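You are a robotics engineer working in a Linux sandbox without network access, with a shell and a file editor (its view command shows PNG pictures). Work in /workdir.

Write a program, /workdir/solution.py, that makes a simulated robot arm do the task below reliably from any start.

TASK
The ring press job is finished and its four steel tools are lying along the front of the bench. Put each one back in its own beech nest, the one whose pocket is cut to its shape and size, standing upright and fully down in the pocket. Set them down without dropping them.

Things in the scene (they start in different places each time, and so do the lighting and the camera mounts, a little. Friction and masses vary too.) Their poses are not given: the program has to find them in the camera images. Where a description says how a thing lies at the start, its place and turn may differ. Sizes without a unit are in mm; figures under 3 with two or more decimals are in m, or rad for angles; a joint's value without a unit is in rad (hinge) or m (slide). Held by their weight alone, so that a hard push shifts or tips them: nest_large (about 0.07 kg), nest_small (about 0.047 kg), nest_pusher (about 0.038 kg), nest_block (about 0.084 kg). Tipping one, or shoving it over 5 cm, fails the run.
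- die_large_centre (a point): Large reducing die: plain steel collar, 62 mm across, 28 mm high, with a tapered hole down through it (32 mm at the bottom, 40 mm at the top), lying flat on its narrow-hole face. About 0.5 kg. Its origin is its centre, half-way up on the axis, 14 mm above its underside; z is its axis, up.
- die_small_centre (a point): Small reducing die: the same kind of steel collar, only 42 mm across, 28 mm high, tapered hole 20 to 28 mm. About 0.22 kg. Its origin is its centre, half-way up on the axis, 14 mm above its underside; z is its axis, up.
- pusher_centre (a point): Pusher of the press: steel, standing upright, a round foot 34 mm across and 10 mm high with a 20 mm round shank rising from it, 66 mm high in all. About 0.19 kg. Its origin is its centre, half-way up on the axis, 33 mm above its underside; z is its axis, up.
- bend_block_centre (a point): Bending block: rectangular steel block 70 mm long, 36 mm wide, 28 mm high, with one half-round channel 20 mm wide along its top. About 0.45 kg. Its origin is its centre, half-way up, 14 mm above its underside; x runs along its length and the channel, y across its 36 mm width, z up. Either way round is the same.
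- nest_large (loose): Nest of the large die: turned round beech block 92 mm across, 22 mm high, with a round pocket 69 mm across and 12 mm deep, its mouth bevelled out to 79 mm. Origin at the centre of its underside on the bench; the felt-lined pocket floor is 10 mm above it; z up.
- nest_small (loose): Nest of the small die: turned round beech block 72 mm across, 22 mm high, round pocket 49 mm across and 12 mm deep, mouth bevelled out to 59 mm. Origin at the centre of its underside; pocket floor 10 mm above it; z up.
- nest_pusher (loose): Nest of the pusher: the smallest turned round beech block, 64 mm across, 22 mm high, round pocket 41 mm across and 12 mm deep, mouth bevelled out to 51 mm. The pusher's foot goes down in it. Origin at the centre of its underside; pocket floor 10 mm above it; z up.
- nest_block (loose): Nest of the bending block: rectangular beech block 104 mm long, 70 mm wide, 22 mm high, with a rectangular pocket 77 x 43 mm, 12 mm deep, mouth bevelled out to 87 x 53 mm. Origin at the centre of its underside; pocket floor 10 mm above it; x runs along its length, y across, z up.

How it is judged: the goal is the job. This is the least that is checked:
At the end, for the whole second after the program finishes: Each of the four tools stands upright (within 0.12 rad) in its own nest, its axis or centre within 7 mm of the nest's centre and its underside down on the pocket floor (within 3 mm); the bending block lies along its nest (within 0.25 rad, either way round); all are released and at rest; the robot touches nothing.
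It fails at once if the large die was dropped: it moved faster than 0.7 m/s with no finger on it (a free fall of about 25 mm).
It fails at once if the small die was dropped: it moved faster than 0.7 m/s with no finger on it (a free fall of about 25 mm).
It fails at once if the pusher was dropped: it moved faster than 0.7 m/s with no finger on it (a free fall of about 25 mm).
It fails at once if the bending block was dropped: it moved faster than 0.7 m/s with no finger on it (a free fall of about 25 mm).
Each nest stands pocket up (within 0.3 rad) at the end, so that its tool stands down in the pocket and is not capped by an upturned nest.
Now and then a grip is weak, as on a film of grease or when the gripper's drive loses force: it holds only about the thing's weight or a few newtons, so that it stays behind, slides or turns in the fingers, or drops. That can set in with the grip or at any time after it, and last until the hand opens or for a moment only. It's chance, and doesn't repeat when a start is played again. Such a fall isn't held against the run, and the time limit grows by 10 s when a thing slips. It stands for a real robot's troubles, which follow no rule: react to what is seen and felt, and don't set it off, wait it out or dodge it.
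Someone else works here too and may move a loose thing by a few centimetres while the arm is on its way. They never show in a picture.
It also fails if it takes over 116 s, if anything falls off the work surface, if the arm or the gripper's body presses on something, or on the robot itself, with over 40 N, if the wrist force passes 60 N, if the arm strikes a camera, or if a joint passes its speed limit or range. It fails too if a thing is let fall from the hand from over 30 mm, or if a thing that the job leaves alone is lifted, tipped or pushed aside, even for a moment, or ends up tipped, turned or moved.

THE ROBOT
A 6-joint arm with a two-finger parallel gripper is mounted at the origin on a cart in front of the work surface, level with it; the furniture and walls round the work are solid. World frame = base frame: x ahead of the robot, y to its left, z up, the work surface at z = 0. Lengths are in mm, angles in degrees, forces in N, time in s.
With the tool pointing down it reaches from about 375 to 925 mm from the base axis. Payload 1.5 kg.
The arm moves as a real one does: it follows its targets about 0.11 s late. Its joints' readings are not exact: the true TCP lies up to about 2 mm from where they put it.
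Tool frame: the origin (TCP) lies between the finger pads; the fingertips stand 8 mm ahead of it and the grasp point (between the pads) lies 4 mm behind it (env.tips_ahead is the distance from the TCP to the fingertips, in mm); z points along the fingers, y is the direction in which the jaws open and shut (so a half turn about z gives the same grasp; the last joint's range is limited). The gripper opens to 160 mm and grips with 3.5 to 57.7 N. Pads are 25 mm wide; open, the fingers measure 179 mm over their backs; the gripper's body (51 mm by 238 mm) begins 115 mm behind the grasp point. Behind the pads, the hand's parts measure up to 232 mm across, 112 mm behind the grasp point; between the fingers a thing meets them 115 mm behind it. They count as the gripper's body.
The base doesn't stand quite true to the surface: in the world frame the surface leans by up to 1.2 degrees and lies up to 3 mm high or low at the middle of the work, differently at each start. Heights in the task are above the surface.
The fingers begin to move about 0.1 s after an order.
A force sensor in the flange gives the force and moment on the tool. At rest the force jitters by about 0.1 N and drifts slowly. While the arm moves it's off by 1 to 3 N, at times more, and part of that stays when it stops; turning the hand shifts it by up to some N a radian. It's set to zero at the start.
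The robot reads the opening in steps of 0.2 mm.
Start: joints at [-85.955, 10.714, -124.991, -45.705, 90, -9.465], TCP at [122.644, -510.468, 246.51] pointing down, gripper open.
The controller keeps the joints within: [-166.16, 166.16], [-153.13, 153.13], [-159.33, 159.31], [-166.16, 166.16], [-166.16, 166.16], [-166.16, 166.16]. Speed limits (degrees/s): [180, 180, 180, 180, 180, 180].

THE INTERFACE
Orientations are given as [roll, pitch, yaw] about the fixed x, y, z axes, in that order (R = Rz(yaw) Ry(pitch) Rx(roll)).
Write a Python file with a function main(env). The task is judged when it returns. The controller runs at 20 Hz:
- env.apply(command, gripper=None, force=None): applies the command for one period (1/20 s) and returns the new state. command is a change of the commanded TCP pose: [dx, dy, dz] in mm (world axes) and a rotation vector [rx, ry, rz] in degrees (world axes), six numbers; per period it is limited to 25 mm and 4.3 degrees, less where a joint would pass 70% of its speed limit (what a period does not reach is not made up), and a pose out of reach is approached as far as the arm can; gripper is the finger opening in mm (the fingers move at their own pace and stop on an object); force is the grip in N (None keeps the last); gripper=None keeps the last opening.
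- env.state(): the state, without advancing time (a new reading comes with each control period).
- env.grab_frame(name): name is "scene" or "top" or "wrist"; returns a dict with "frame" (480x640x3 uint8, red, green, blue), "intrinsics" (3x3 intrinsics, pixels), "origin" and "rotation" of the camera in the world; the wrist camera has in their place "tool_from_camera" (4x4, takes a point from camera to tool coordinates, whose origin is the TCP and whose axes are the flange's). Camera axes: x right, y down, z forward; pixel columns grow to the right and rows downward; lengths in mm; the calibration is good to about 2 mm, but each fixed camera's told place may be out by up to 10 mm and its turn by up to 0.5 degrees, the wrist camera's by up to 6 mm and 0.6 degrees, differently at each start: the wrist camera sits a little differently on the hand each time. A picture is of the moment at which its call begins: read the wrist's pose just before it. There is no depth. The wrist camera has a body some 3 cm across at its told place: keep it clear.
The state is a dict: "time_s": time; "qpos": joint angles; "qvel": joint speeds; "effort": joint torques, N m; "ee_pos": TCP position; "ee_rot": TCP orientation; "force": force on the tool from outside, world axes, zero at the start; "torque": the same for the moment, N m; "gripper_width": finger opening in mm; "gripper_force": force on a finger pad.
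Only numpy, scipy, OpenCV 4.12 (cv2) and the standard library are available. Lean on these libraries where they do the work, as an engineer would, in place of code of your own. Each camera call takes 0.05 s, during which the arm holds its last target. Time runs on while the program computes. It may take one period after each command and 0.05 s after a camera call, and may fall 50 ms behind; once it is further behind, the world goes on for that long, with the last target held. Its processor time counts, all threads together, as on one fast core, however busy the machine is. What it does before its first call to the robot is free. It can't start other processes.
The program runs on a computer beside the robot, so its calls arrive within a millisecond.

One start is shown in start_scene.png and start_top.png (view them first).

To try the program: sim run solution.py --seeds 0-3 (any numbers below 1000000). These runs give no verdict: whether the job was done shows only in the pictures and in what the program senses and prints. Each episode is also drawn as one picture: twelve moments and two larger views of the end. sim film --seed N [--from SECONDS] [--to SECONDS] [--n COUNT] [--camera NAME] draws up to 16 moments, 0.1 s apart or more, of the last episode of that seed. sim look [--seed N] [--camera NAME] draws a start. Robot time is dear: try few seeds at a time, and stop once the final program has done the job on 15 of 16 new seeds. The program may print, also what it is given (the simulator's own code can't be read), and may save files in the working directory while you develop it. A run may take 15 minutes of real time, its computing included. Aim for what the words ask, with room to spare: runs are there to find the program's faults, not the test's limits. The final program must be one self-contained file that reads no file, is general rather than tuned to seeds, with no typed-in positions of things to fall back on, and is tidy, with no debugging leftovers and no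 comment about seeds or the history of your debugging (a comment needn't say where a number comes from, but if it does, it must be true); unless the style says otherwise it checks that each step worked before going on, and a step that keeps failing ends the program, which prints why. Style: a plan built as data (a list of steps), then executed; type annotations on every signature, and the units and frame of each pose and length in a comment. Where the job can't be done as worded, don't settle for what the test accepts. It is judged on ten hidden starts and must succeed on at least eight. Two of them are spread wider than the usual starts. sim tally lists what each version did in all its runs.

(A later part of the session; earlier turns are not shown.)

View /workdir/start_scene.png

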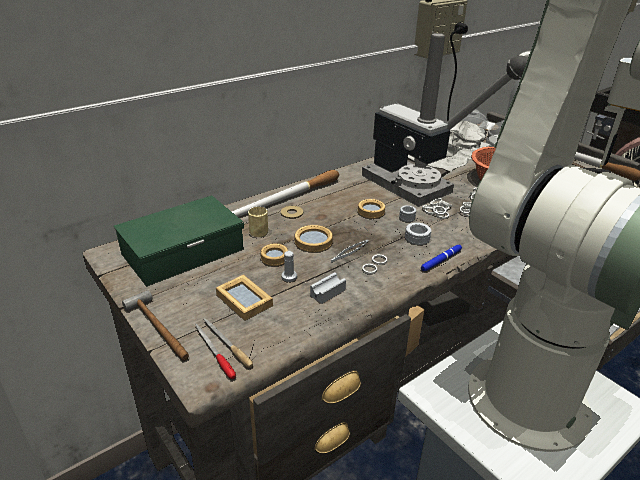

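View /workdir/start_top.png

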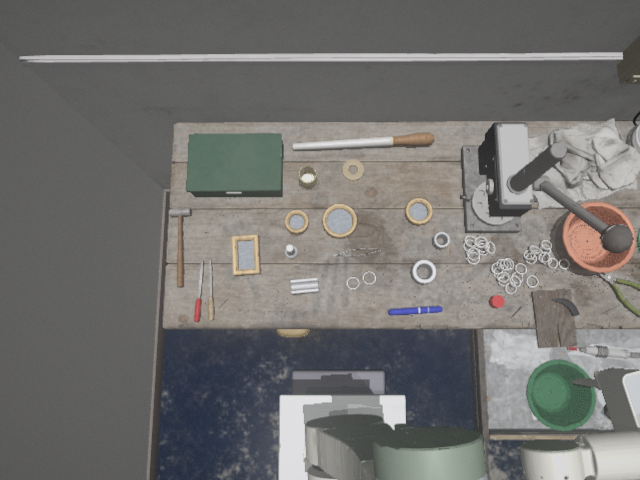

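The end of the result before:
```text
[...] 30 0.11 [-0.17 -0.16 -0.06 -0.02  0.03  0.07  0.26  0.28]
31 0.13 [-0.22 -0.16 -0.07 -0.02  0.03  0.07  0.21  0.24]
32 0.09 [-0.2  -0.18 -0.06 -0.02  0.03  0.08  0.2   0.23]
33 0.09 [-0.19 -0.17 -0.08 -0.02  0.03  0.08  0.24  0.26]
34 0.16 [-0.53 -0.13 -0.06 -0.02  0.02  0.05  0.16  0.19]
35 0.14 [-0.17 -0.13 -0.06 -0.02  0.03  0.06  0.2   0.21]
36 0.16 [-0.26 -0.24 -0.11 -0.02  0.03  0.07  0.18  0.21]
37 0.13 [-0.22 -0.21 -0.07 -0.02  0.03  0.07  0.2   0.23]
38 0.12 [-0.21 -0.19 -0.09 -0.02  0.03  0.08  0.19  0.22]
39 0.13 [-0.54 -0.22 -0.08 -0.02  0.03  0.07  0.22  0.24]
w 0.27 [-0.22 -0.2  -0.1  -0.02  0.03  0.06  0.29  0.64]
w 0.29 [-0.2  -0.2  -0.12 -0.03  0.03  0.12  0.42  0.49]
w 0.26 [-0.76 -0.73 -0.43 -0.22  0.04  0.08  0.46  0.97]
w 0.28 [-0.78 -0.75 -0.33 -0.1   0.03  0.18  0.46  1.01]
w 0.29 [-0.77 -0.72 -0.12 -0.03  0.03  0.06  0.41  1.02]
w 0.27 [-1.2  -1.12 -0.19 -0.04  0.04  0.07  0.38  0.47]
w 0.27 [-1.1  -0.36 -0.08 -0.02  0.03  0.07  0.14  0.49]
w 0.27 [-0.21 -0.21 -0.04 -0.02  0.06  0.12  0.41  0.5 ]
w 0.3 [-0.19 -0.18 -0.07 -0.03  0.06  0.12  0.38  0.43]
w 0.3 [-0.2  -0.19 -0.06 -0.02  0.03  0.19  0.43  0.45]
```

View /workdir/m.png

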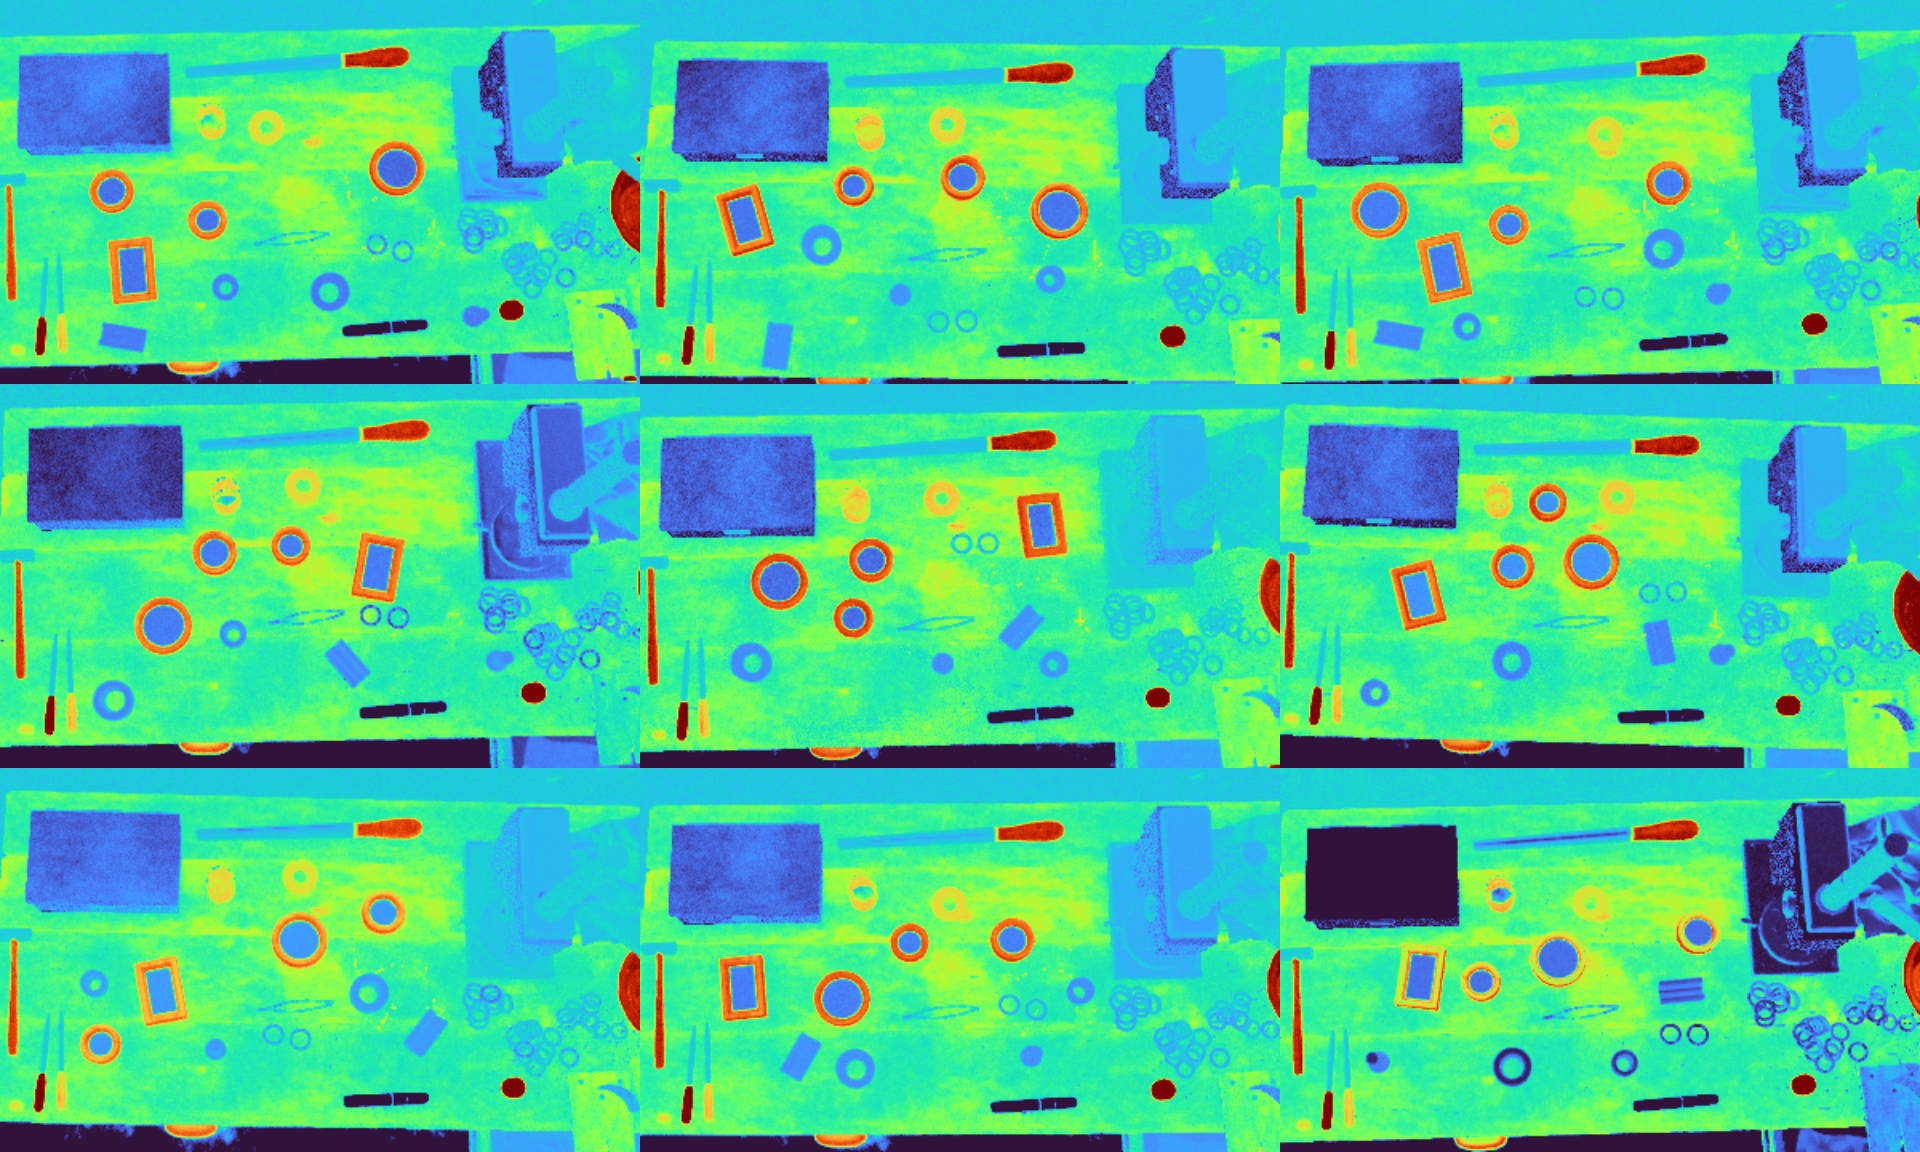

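```bash
cd /workdir; cat > dev/vis.py <<'E'
from __future__ import annotations
import itertools
from dataclasses import dataclass, field, replace
from typing import Any, Callable, Optional, Sequence
import cv2
import numpy as np
from scipy import ndimage
from scipy.optimize import least_squares
from scipy.spatial.transform import Rotation

Array = np.ndarray
Pose = np.ndarray

def pose_of(position, angles=(0,0,0)):
    pose = np.eye(4)
    pose[:3, :3] = Rotation.from_euler("xyz", angles, degrees=True).as_matrix()
    pose[:3, 3] = position
    return pose

def twist(change):
    pose = np.eye(4)
    pose[:3, :3] = cv2.Rodrigues(np.radians(np.asarray(change[3:], float)))[0]
    pose[:3, 3] = change[:3]
    return pose

def carry(pose, points):
    return points @ pose[:3, :3].T + pose[:3, 3]

def ring(diameter, *heights):
    turn = np.linspace(0, 2 * np.pi, 48, endpoint=False)
    return np.array([(diameter / 2 * np.cos(a), diameter / 2 * np.sin(a), z) for z in heights for a in turn])

def box(xs, ys, zs):
    return np.array(list(itertools.product(xs, ys, zs)), float)

def slab(length, width, *heights):
    return box((-length / 2, length / 2), (-width / 2, width / 2), heights)

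@dataclass(frozen=True, eq=False)
class Shape:
    name: str
    solids: tuple
    window: tuple
    tone: float
    is_round: bool = True
    @property
    def height(self): return max(s[:,2].max() for s in self.solids)
    @property
    def radius(self): return max(np.hypot(s[:,0],s[:,1]).max() for s in self.solids)

def die(name, d, lo, hi): return Shape(name,(np.vstack([ring(d,1,27),ring(d-2,0,28)]),),(ring(lo,0),ring(hi,28)),-1)
def nest(name, d, p): return Shape(name,(np.vstack([ring(d,0,21),ring(d-2,22)]),),(ring(p,10),ring(p,17),ring(p+10,22)),1)
SH=[die('dl',62,32,40),die('ds',42,20,28),Shape('pu',(ring(34,0,10),ring(20,10,66)),(),-1),
 Shape('bl',(slab(70,36,0,18),box((-35,35),(10,18),(0,28)),box((-35,35),(-18,-10),(0,28))),(),-1,False),
 nest('nl',92,69),nest('ns',72,49),nest('np',64,41),
 Shape('nb',(slab(104,70,0,22),),(slab(77,43,10),slab(77,43,17),slab(87,53,22)),1,False)]

@dataclass
class View:
    tone: Array
    lens: Array
    camera: Pose
    hidden: Array
    hand: Any=None
    dark: Any=None
    width: float=0
    def project(self, points):
        rays = (points - self.camera[:3, 3]) @ self.camera[:3, :3] @ self.lens.T
        return rays[..., :2] / np.maximum(rays[..., 2:], 1.0)

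def hull(view, pose, points):
    pixels = view.project(carry(pose, points))
    order = cv2.convexHull(pixels.astype(np.float32), returnPoints=False)[:, 0]
    return points[order], pixels[order]

def outward(corners):
    sides = np.roll(corners, -1, axis=0) - corners
    lengths = np.linalg.norm(sides, axis=1) + 1e-9
    return np.c_[sides[:, 1], -sides[:, 0]] / lengths[:, None], lengths

def beyond(corners, pixels):
    normals, _ = outward(corners)
    return (pixels @ normals.T - (corners * normals).sum(axis=1)).max(axis=1)

def outline(view, shape, pose, count=60):
    points, normals = [], []
    for parts, sign in ((shape.solids, 1), (shape.window, -1)):
        hulls = [hull(view, pose, part) for part in parts]
        for index, (corners, pixels) in enumerate(hulls):
            facing, lengths = outward(pixels)
            ends = np.cumsum(lengths)
            along = (np.arange(count) + 0.5) / count * ends[-1]
            side = np.searchsorted(ends, along)
            share = ((ends[side] - along) / lengths[side])[:, None]
            spots = corners[side] * share + np.roll(corners, -1, axis=0)[side] * (1 - share)
            seen = view.project(carry(pose, spots))
            keep = np.ones(count, bool)
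            for other, (_, polygon) in enumerate(hulls):
                if other != index:
                    keep &= sign * beyond(polygon, seen) > (0.01 if other < index else -0.01)
            points.append(spots[keep]); normals.append(sign * facing[side][keep])
    return np.vstack(points), np.vstack(normals)

@dataclass
class Edges:
    points: Array
    pixels: Array
    normals: Array
    visible: int
    total: int
    def misfit(self, view, pose):
        return ((view.project(carry(pose, self.points)) - self.pixels) * self.normals).sum(axis=1)

def sample(image, pixels, outside=0):
    return cv2.remap(image, pixels.astype(np.float32), None, cv2.INTER_LINEAR, borderMode=cv2.BORDER_CONSTANT, borderValue=outside)

def find_edges(view, shape, pose, reach):
    points, normals = outline(view, shape, pose)
    start = view.project(carry(pose, points))
    steps = np.arange(-reach - 2, reach + 2.1, 0.5)
    lines = start[:, None] + steps[None, :, None] * normals[:, None]
    profile = sample(view.tone, lines)*shape.tone
    blind = sample(view.hidden, lines, 1) > 0
    drop = -ndimage.gaussian_filter1d(profile, 1.6, axis=1, order=1, mode='nearest') * 6
    drop[ndimage.maximum_filter1d(blind, 7, axis=1)] = 0
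    best = (np.minimum(drop,1.0)*0.8+0.2*drop) * (1 - 0.4 * (steps / steps[-1]) ** 2)
    best = best[:, 2:-2].argmax(axis=1) + 2
    rows = np.arange(len(best))[:, None]
    near = best[:, None] + np.arange(-2, 3)
    weight = np.maximum(drop[rows, near] - 0.5*drop[rows,best[:,None]],0) + 1e-9
    shift = (steps[near] * weight).sum(axis=1) / weight.sum(axis=1)
    clear = ~blind[:, len(steps) // 2-3:len(steps)//2+4].any(axis=1)
    good = (drop[rows[:, 0], best] > 0.3) & clear
    return Edges(points[good], (start + shift[:, None] * normals)[good], normals[good], int(clear.sum()), len(points))

def refine(views, shape, pose, sigma, reaches=(10,6,3,3)):
    sigma=np.array(sigma,float); free=sigma>0
    change=np.zeros(6)
    def placed(x):
        c=np.zeros(6);c[free]=x;return pose@twist(c)
    x=np.zeros(free.sum())
    for reach in reaches:
        edges=[find_edges(v,shape,placed(x),reach) for v in views]
        def res(x):
            p=placed(x)
            return np.concatenate([e.misfit(v,p) for e,v in zip(edges,views)]+[x/sigma[free]])
        x=least_squares(res,x,loss='cauchy',f_scale=max(reach/4,0.7),max_nfev=6,xtol=1e-3,ftol=1e-3).x
    p=placed(x)
    m=np.concatenate([e.misfit(v,p) for e,v in zip(edges,views)])
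    return p,(abs(m)<1.2).sum()/max(1,sum(e.visible for e in edges)),sum(e.visible for e in edges)/sum(e.total for e in edges),m

def warmth(frame):
    c=frame.astype(np.float32)+4
    return np.log(c[...,0]/c[...,2])
def draw(img,view,shape,pose,k,col=(0,0,255)):
    p,_=outline(view,shape,pose)
    for u in view.project(carry(pose,p)):
        cv2.circle(img,tuple(np.round((u+0.5)*k-0.5).astype(int).tolist()),1,col,-1)
E
cat > dev/t1.py <<'E'
import sys,pickle,time;sys.path.insert(0,'dev')
from vis import *
np.set_printoptions(precision=2,suppress=True,linewidth=200)
f,f2,sh,log=pickle.load(open('dev/p1.pkl','rb'))
M0=np.array(sh[0][1]['tool_from_camera'])
views=[]
for s,fr in sh:
    H=pose_of(s['ee_pos'],s['ee_rot'])
    v=View(np.clip((warmth(fr['frame'])-0.27)/0.2,-1.1,1.5),np.array(fr['intrinsics']),H@M0,np.zeros((480,640),np.float32),H,width=s['gripper_width'])
    w=v.width/2
    for sg in(1,-1):
        cv2.fillConvexPoly(v.hidden,hull(v,H,box((-25,16),(sg*(w-4),sg*(w+20)),(-120,12)))[1].astype(np.int32),1)
    v.hidden[410:]=1
    v.frame=fr['frame'];views.append(v)
P=dict(nl=(568,327,0),np=(471,241,0),nb=(630,-4,15),ns=(666,-99,0),pu=(530,-205,0),dl=(432,-164,0),ds=(411,-52,0),bl=(366,227,35))
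poses={s:pose_of([*P[s.name][:2],0],[0,0,P[s.name][2]]) for s in SH}
obs=[]
t=time.process_time()
for i,v in enumerate(views):
    for s in SH:
        e=find_edges(v,s,poses[s],3)
        if e.visible<0.5*e.total: continue
        p,q,vis,m=refine([v],s,poses[s],[20,20,0,0,0,0 if s.is_round else 10],(25,15,8,4))
        p,q,vis,m=refine([v],s,p,[20,20,20,0,0,0 if s.is_round else 10],(4,3))
        print(i,s.name,p[:3,3],round(q,2),round(vis,2),round(np.median(abs(m)),2))
        if q>0.7: obs.append((v,s,find_edges(v,s,p,3)))
print(time.process_time()-t)
def unpack(x):
    M=M0@twist(x[:6]);B=twist([0,0,x[6],x[7],x[8],0]);B=pose_of([500,0,0])@B@pose_of([-500,0,0])
    return M,{s:B@poses[s]@twist([x[9+3*i],x[10+3*i],0,0,0,x[11+3*i]]) for i,s in enumerate(SH)}
sg=np.r_[[3]*3,[.4]*3,3,1,1,[50,50,20]*8]
def res(x):
    M,ps=unpack(x)
    for v in views:v.camera=v.hand@M
    return np.concatenate([e.misfit(v,ps[s])*0.3 for v,s,e in obs]+[x/sg])
t=time.process_time()
r=least_squares(res,np.zeros(33),loss='soft_l1',f_scale=0.3);print(time.process_time()-t,r.x[:9])
M,ps=unpack(r.x);res(r.x);print(M[:3,3],M0[:3,3])
for v,s,e in obs:
    m=e.misfit(v,ps[s]);p,q,vis,m2=refine([v],s,ps[s],[20,20,20,0,0,0 if s.is_round else 10],(4,3))
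    p2=refine([v],s,ps[s],[20,20,0,0,0,0 if s.is_round else 10],(4,3))[0]
    print(views.index(v) if 0 else [a is v for a in views].index(True),s.name,round(m.mean(),2),round(m.std(),2),p[:3,3]-ps[s][:3,3],p2[:2,3]-ps[s][:2,3],round(m2.std(),2))
pickle.dump((M,{s.name:p for s,p in ps.items()}),open('dev/ba1.pkl','wb'))
out=[]
for i in(3,5,7,9):
    v=views[i];im=cv2.resize(v.frame[...,::-1],None,fx=1.5,fy=1.5)
    for s in SH: draw(im,v,s,ps[s],1.5)
    out.append(im)
cv2.imwrite('m.png',np.vstack([np.hstack(out[:2]),np.hstack(out[2:])]))
E
python3 dev/t1.py
```

View /workdir/m.png

```text
0 dl [ 440.51 -173.01    2.86] 0.99 1.0 0.14
0 ds [419.45 -60.01   3.62] 1.0 1.0 0.21
0 pu [ 537.   -215.19   -1.38] 1.0 1.0 0.24
0 bl [371.53 223.33  -0.02] 1.0 0.54 0.11
1 ds [419.29 -59.82   0.9 ] 0.96 1.0 0.17
1 bl [372.86 220.76   2.16] 0.97 1.0 0.15
1 nl [576.6  323.4   -1.02] 1.0 1.0 0.23
1 np [479.34 235.26   0.32] 1.0 1.0 0.29
1 nb [641.5  -10.77  -1.78] 1.0 0.49 0.39
2 bl [372.56 214.46   4.12] 0.95 0.86 0.1
2 nl [575.72 316.77  -1.56] 1.0 0.96 0.37
2 np [478.54 228.86   0.62] 1.0 1.0 0.32
2 nb [640.98 -17.08  -1.72] 1.0 0.51 0.35
3 bl [372.54 214.69   4.02] 0.85 0.64 0.18
3 nl [576.2  316.59  -2.33] 1.0 1.0 0.3
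3 np [478.63 228.16  -0.87] 1.0 0.97 0.26
4 bl [372.4  218.59   4.16] 0.96 1.0 0.14
4 np [478.51 232.69  -0.3 ] 1.0 1.0 0.4
5 dl [ 443.33 -172.36    2.47] 0.99 1.0 0.3
5 ds [422.06 -59.38   2.88] 0.97 1.0 0.29
6 dl [ 444.37 -172.99    3.14] 1.0 1.0 0.31
6 ds [422.59 -58.85   1.83] 0.81 0.67 0.41
6 pu [ 540.44 -214.55    2.02] 0.99 1.0 0.31
7 pu [ 539.87 -213.79   -3.69] 1.0 1.0 0.32
7 ns [ 682.9  -105.96   -3.38] 0.99 1.0 0.25
7 nb [645.02 -10.62  -0.8 ] 0.98 0.98 0.33
8 dl [ 438.92 -175.51    2.64] 0.86 1.0 0.26
8 ds [417.28 -62.46   2.47] 0.85 0.93 0.37
8 pu [ 534.1  -220.68   -5.79] 1.0 0.74 0.25
8 ns [ 677.29 -110.61   -4.28] 0.96 0.9 0.38
8 nb [639.63 -14.17   2.15] 0.8 0.59 0.64
9 nb [639.65 -16.21  -1.01] 0.96 0.6 0.46
0.471631479
2.4832262619999996 [ 2.23 -3.16  0.09 -0.01  0.2   0.18  0.27 -0.13  0.97]
[  86.15  -14.06 -190.57] [  83.12  -16.3  -191.48]
0 dl 0.01 0.39 [0.34 0.05 0.93] [ 0.19 -0.07] 0.35
0 ds 0.08 0.28 [ 0.7  -0.37  1.89] [ 0.29 -0.13] 0.15
0 pu 0.03 0.46 [ 0.73 -0.83 -3.75] [0.5  0.08] 0.16
0 bl 0.08 0.55 [-1.01  2.8  -4.53] [ 0.57 -0.26] 0.22
1 ds 0.24 0.5 [-0.36  0.12 -0.41] [-0.25  0.37] 0.39
1 bl -0.07 0.46 [ 0.11 -0.01  0.4 ] [-0.04  0.01] 0.48
1 nl -0.21 0.24 [-0.05  0.29 -0.44] [-0.1   0.16] 0.19
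1 np -0.35 0.18 [ 0.04 -0.04 -0.01] [ 0.05 -0.04] 0.19
1 nb -0.28 0.36 [-0.02  0.36  0.25] [0.02 0.24] 0.23
2 bl -0.21 0.54 [0.63 0.2  1.28] [0.24 0.01] 0.51
2 nl -0.31 0.28 [0.2  0.02 0.  ] [0.2  0.02] 0.23
2 np -0.41 0.27 [ 0.21  0.01 -0.41] [0.23 0.07] 0.22
2 nb -0.27 0.34 [0.29 0.51 0.7 ] [ 0.46 -0.06] 0.25
3 bl -0.31 0.89 [-0.27 -0.09 -0.08] [-0.24 -0.06] 0.86
3 nl -0.17 0.3 [ 0.01 -0.11 -0.16] [-0.06 -0.11] 0.28
3 np -0.24 0.41 [-0.14 -0.64 -1.5 ] [-0.18 -0.13] 0.24
4 bl -0.34 0.53 [0.29 0.35 1.17] [0.08 0.07] 0.61
4 np -0.32 0.33 [ 0.24 -0.12 -1.03] [0.03 0.08] 0.25
5 dl 0.22 0.39 [0.21 0.23 0.47] [0.13 0.07] 0.3
5 ds 0.15 0.33 [ 0.31 -0.17  0.98] [ 0.08 -0.06] 0.25
6 dl 0.14 0.39 [-0.02 -0.29  0.9 ] [-0.15 -0.12] 0.26
6 ds 0.49 0.67 [-0.45  0.3  -0.13] [-0.41  0.22] 0.66
6 pu 0.02 0.32 [ 0.38  0.08 -1.94] [-0.1  -0.03] 0.32
7 pu -0.02 0.41 [-0.5   0.42 -2.14] [-0.21  0.07] 0.23
7 ns -0.13 0.41 [ 0.59  1.01 -1.83] [-0.09  0.08] 0.37
7 nb -0.04 0.46 [-0.   -0.02  0.15] [0.04 0.11] 0.46
8 dl 0.33 0.44 [-0.06  0.17  0.3 ] [-0.2   0.05] 0.42
8 ds 0.33 0.39 [-0.12 -0.02  0.17] [-0.21 -0.03] 0.42
8 pu 0.11 0.28 [-0.66 -2.12 -3.94] [-0.11 -0.26] 0.26
8 ns -0.32 0.32 [ 0.43 -0.41 -1.28] [ 0.08 -0.11] 0.45
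8 nb -0.68 0.41 [ 0.08 -0.43  2.74] [ 0.2  -0.34] 0.45
9 nb -0.39 0.43 [-0.26  0.1   0.3 ] [-0.25  0.02] 0.33
```

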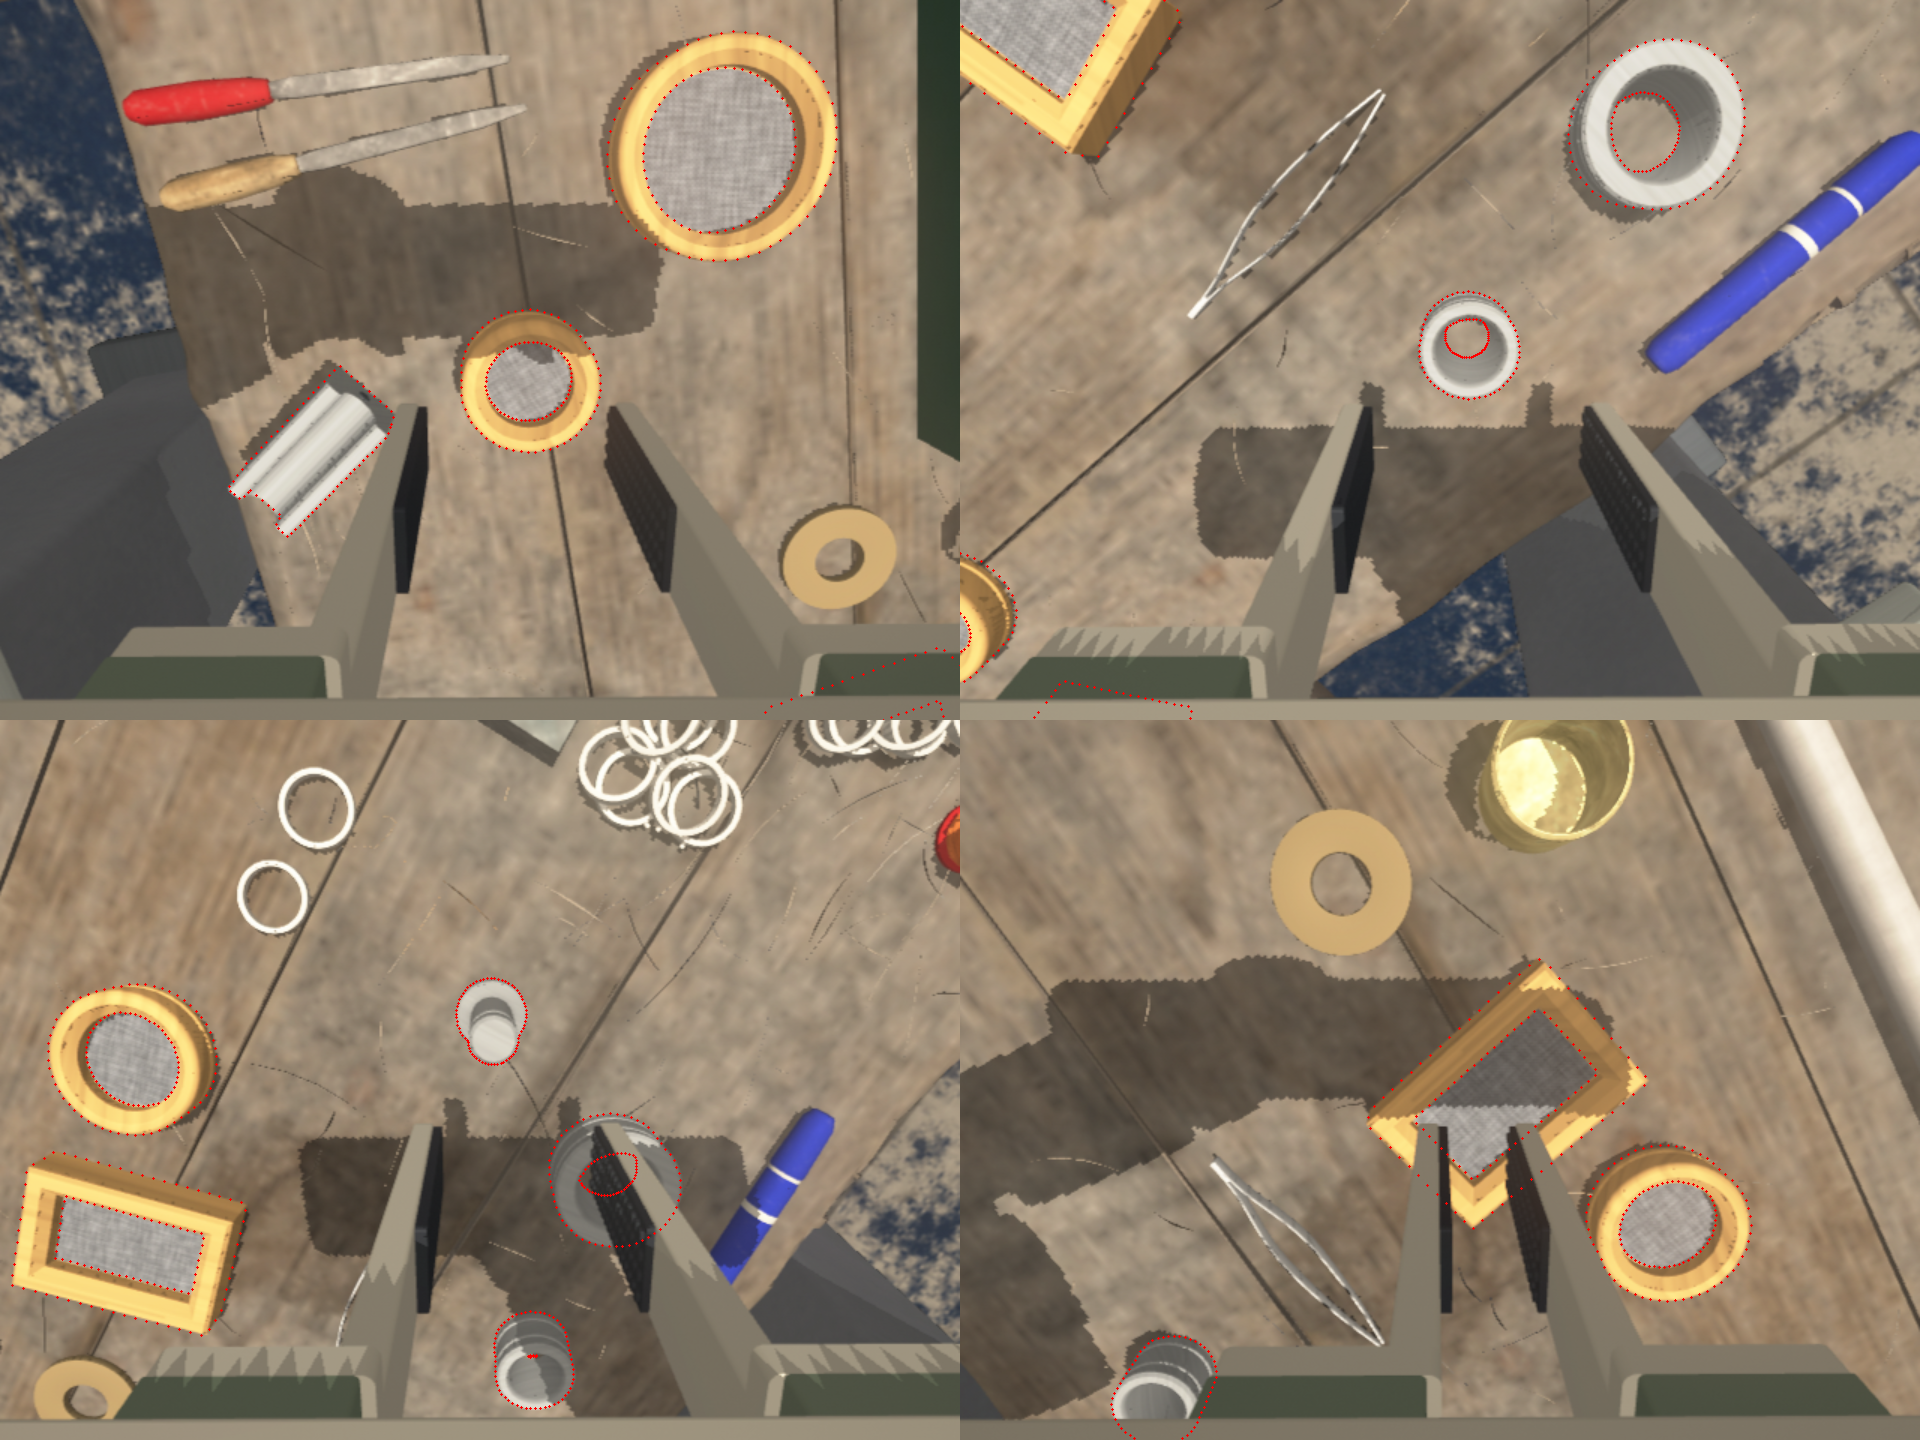

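```bash
cd /workdir; cat > dev/t2.py <<'E'
import sys,pickle,time;sys.path.insert(0,'dev')
from vis import *
np.set_printoptions(precision=2,suppress=True,linewidth=200)
f,f2,sh,log=pickle.load(open('dev/p1.pkl','rb'))
M,ps=pickle.load(open('dev/ba1.pkl','rb'))
def pad(w,sg,g):
    return Shape('p',(np.vstack([box((-g[0],g[0]),(sg*(w/2+g[5]),sg*(w/2+g[4])),(g[2],)),box((-g[1],g[1]),(sg*(w/2+g[5]),sg*(w/2+g[4])),(g[3],))]),),(),-1)
vs=[]
for s,fr in sh:
    I=np.log(fr['frame'].astype(np.float32).mean(axis=2)+4)
    v=View(np.clip((I-np.log(100))/0.6,-1.2,0.3),np.array(fr['intrinsics']),M,np.zeros((480,640),np.float32),width=s['gripper_width']);v.frame=fr['frame'];vs.append(v)
def run(fix):
  x=np.array([7.,12.5,7,-60,3,0, 0,0,0])
  for reach in(12,8,5,3,3,3):
    for v in vs: v.camera=twist([*x[6:],0,0,0])@M
    ob=[]
    for v in vs:
        for sg in(1,-1):
            S=pad(v.width,sg,x);e=find_edges(v,S,np.eye(4),reach)
            # barycentric coordinates
            P=e.points;tz=(P[:,2]-x[3])/(x[2]-x[3]);tx=P[:,0]/(x[1]+tz*(x[0]-x[1]));ty=(sg*P[:,1]-v.width/2-x[5])/(x[4]-x[5])
            ob.append((v,sg,e,tx,ty,tz))
    def res(x):
        o=[]
        for v,sg,e,tx,ty,tz in ob:
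            v.camera=twist([*x[6:],0,0,0])@M
            e.points=np.c_[tx*(x[1]+tz*(x[0]-x[1])),sg*(v.width/2+x[5]+ty*(x[4]-x[5])),x[3]+tz*(x[2]-x[3])]
            o.append(e.misfit(v,np.eye(4)))
        return np.concatenate(o+[fix(x)])
    r=least_squares(res,x,loss='soft_l1',f_scale=0.5);x=r.x
  print(x,np.median(abs(r.fun)),(twist([*x[6:],0,0,0])@M)[:3,3]);return x
run(lambda x:np.r_[x[6]*1000])
run(lambda x:np.r_[(x[1]-12.5)*1000])
x=run(lambda x:np.r_[x[6]*.001])
out=[]
for i in(2,3,6,9):
    v=vs[i];im=cv2.resize(v.frame[240:420,100:640,::-1],None,fx=3,fy=3,interpolation=cv2.INTER_CUBIC)
    v.lens=v.lens-np.array([[0,0,100],[0,0,240],[0,0,0]])
    for sg in(1,-1): draw(im,v,pad(v.width,sg,x),np.eye(4),3)
    out.append(im)
cv2.imwrite('m.png',np.vstack(out))
E
python3 dev/t2.py
```

View /workdir/m.png

```text
[  11.4    11.14 -152.86 -219.17    3.2     0.38   -0.     -0.03 -159.25] 0.5517780945690267 [  86.15  -14.09 -349.82]
[ 10.81  12.5  626.76 560.01   2.59   0.19  -0.9    0.13 621.01] 0.5734944594451346 [ 85.25 -13.93 430.44]
[  11.08   11.23 -201.09 -266.89    2.71   -0.03   -0.97    0.16 -205.95] 0.3767607482969678 [  85.19  -13.91 -396.52]
```

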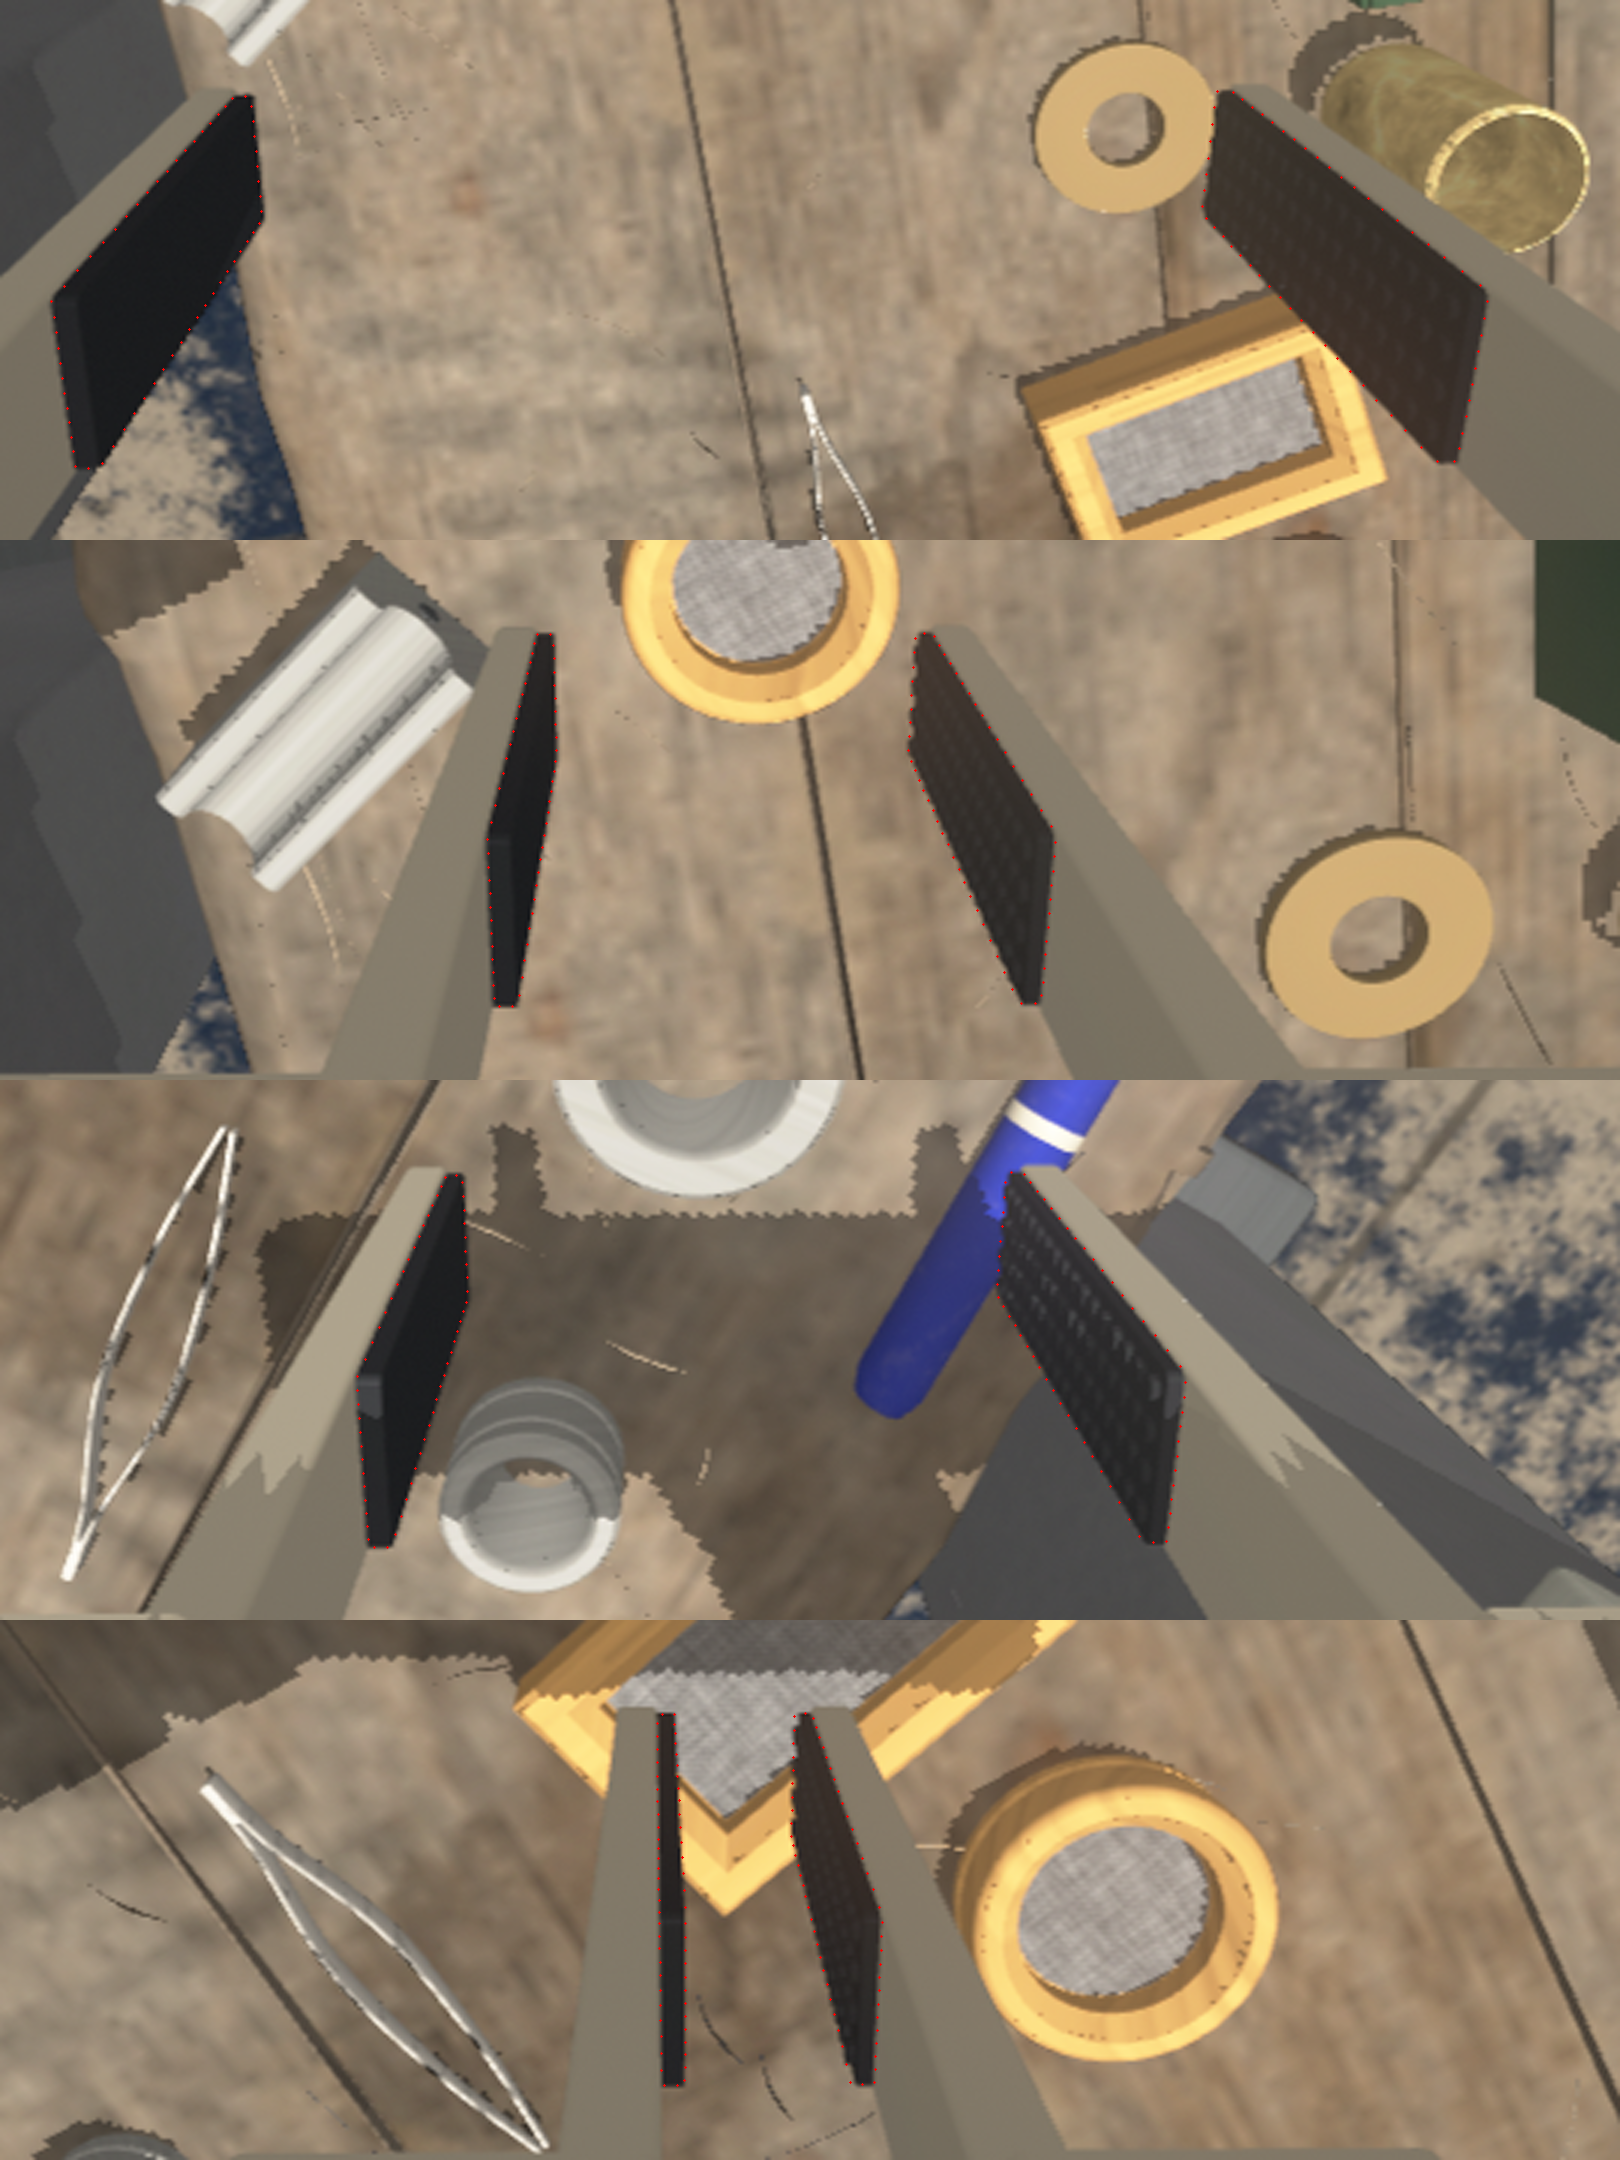

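```bash
cd /workdir; python3 -c "
import cv2,numpy as np
c=[]
for i in [10,11,17,20,23,25,8,22]:
    im=cv2.imread(f'dev/top/{i}.png')[105:345,160:560][...,::-1].astype(np.float32)+4
    L=np.log(cv2.GaussianBlur(im,(0,0),0.8))
    w=L[...,0]-L[...,2];w-=np.median(w[80:200,40:290])
    g=L[...,1]-0.5*(L[...,0]+L[...,2]);g-=np.median(g[80:200,40:290])
    l=L.mean(2);l-=np.median(l[80:200,40:290])
    m=np.dstack([(w<-0.07)|(w>0.11),abs(g)>0.025,(l<-0.95)|(l>0.33)]).astype(np.uint8)*255
    c.append(np.hstack([cv2.applyColorMap(np.clip((g+0.06)*2000,0,255).astype(np.uint8),cv2.COLORMAP_TURBO),m]))
cv2.imwrite('m.png',cv2.resize(np.vstack([np.hstack(c[i:i+2]) for i in range(0,8,2)]),None,fx=1.2,fy=1.2))"
```

View /workdir/m.png

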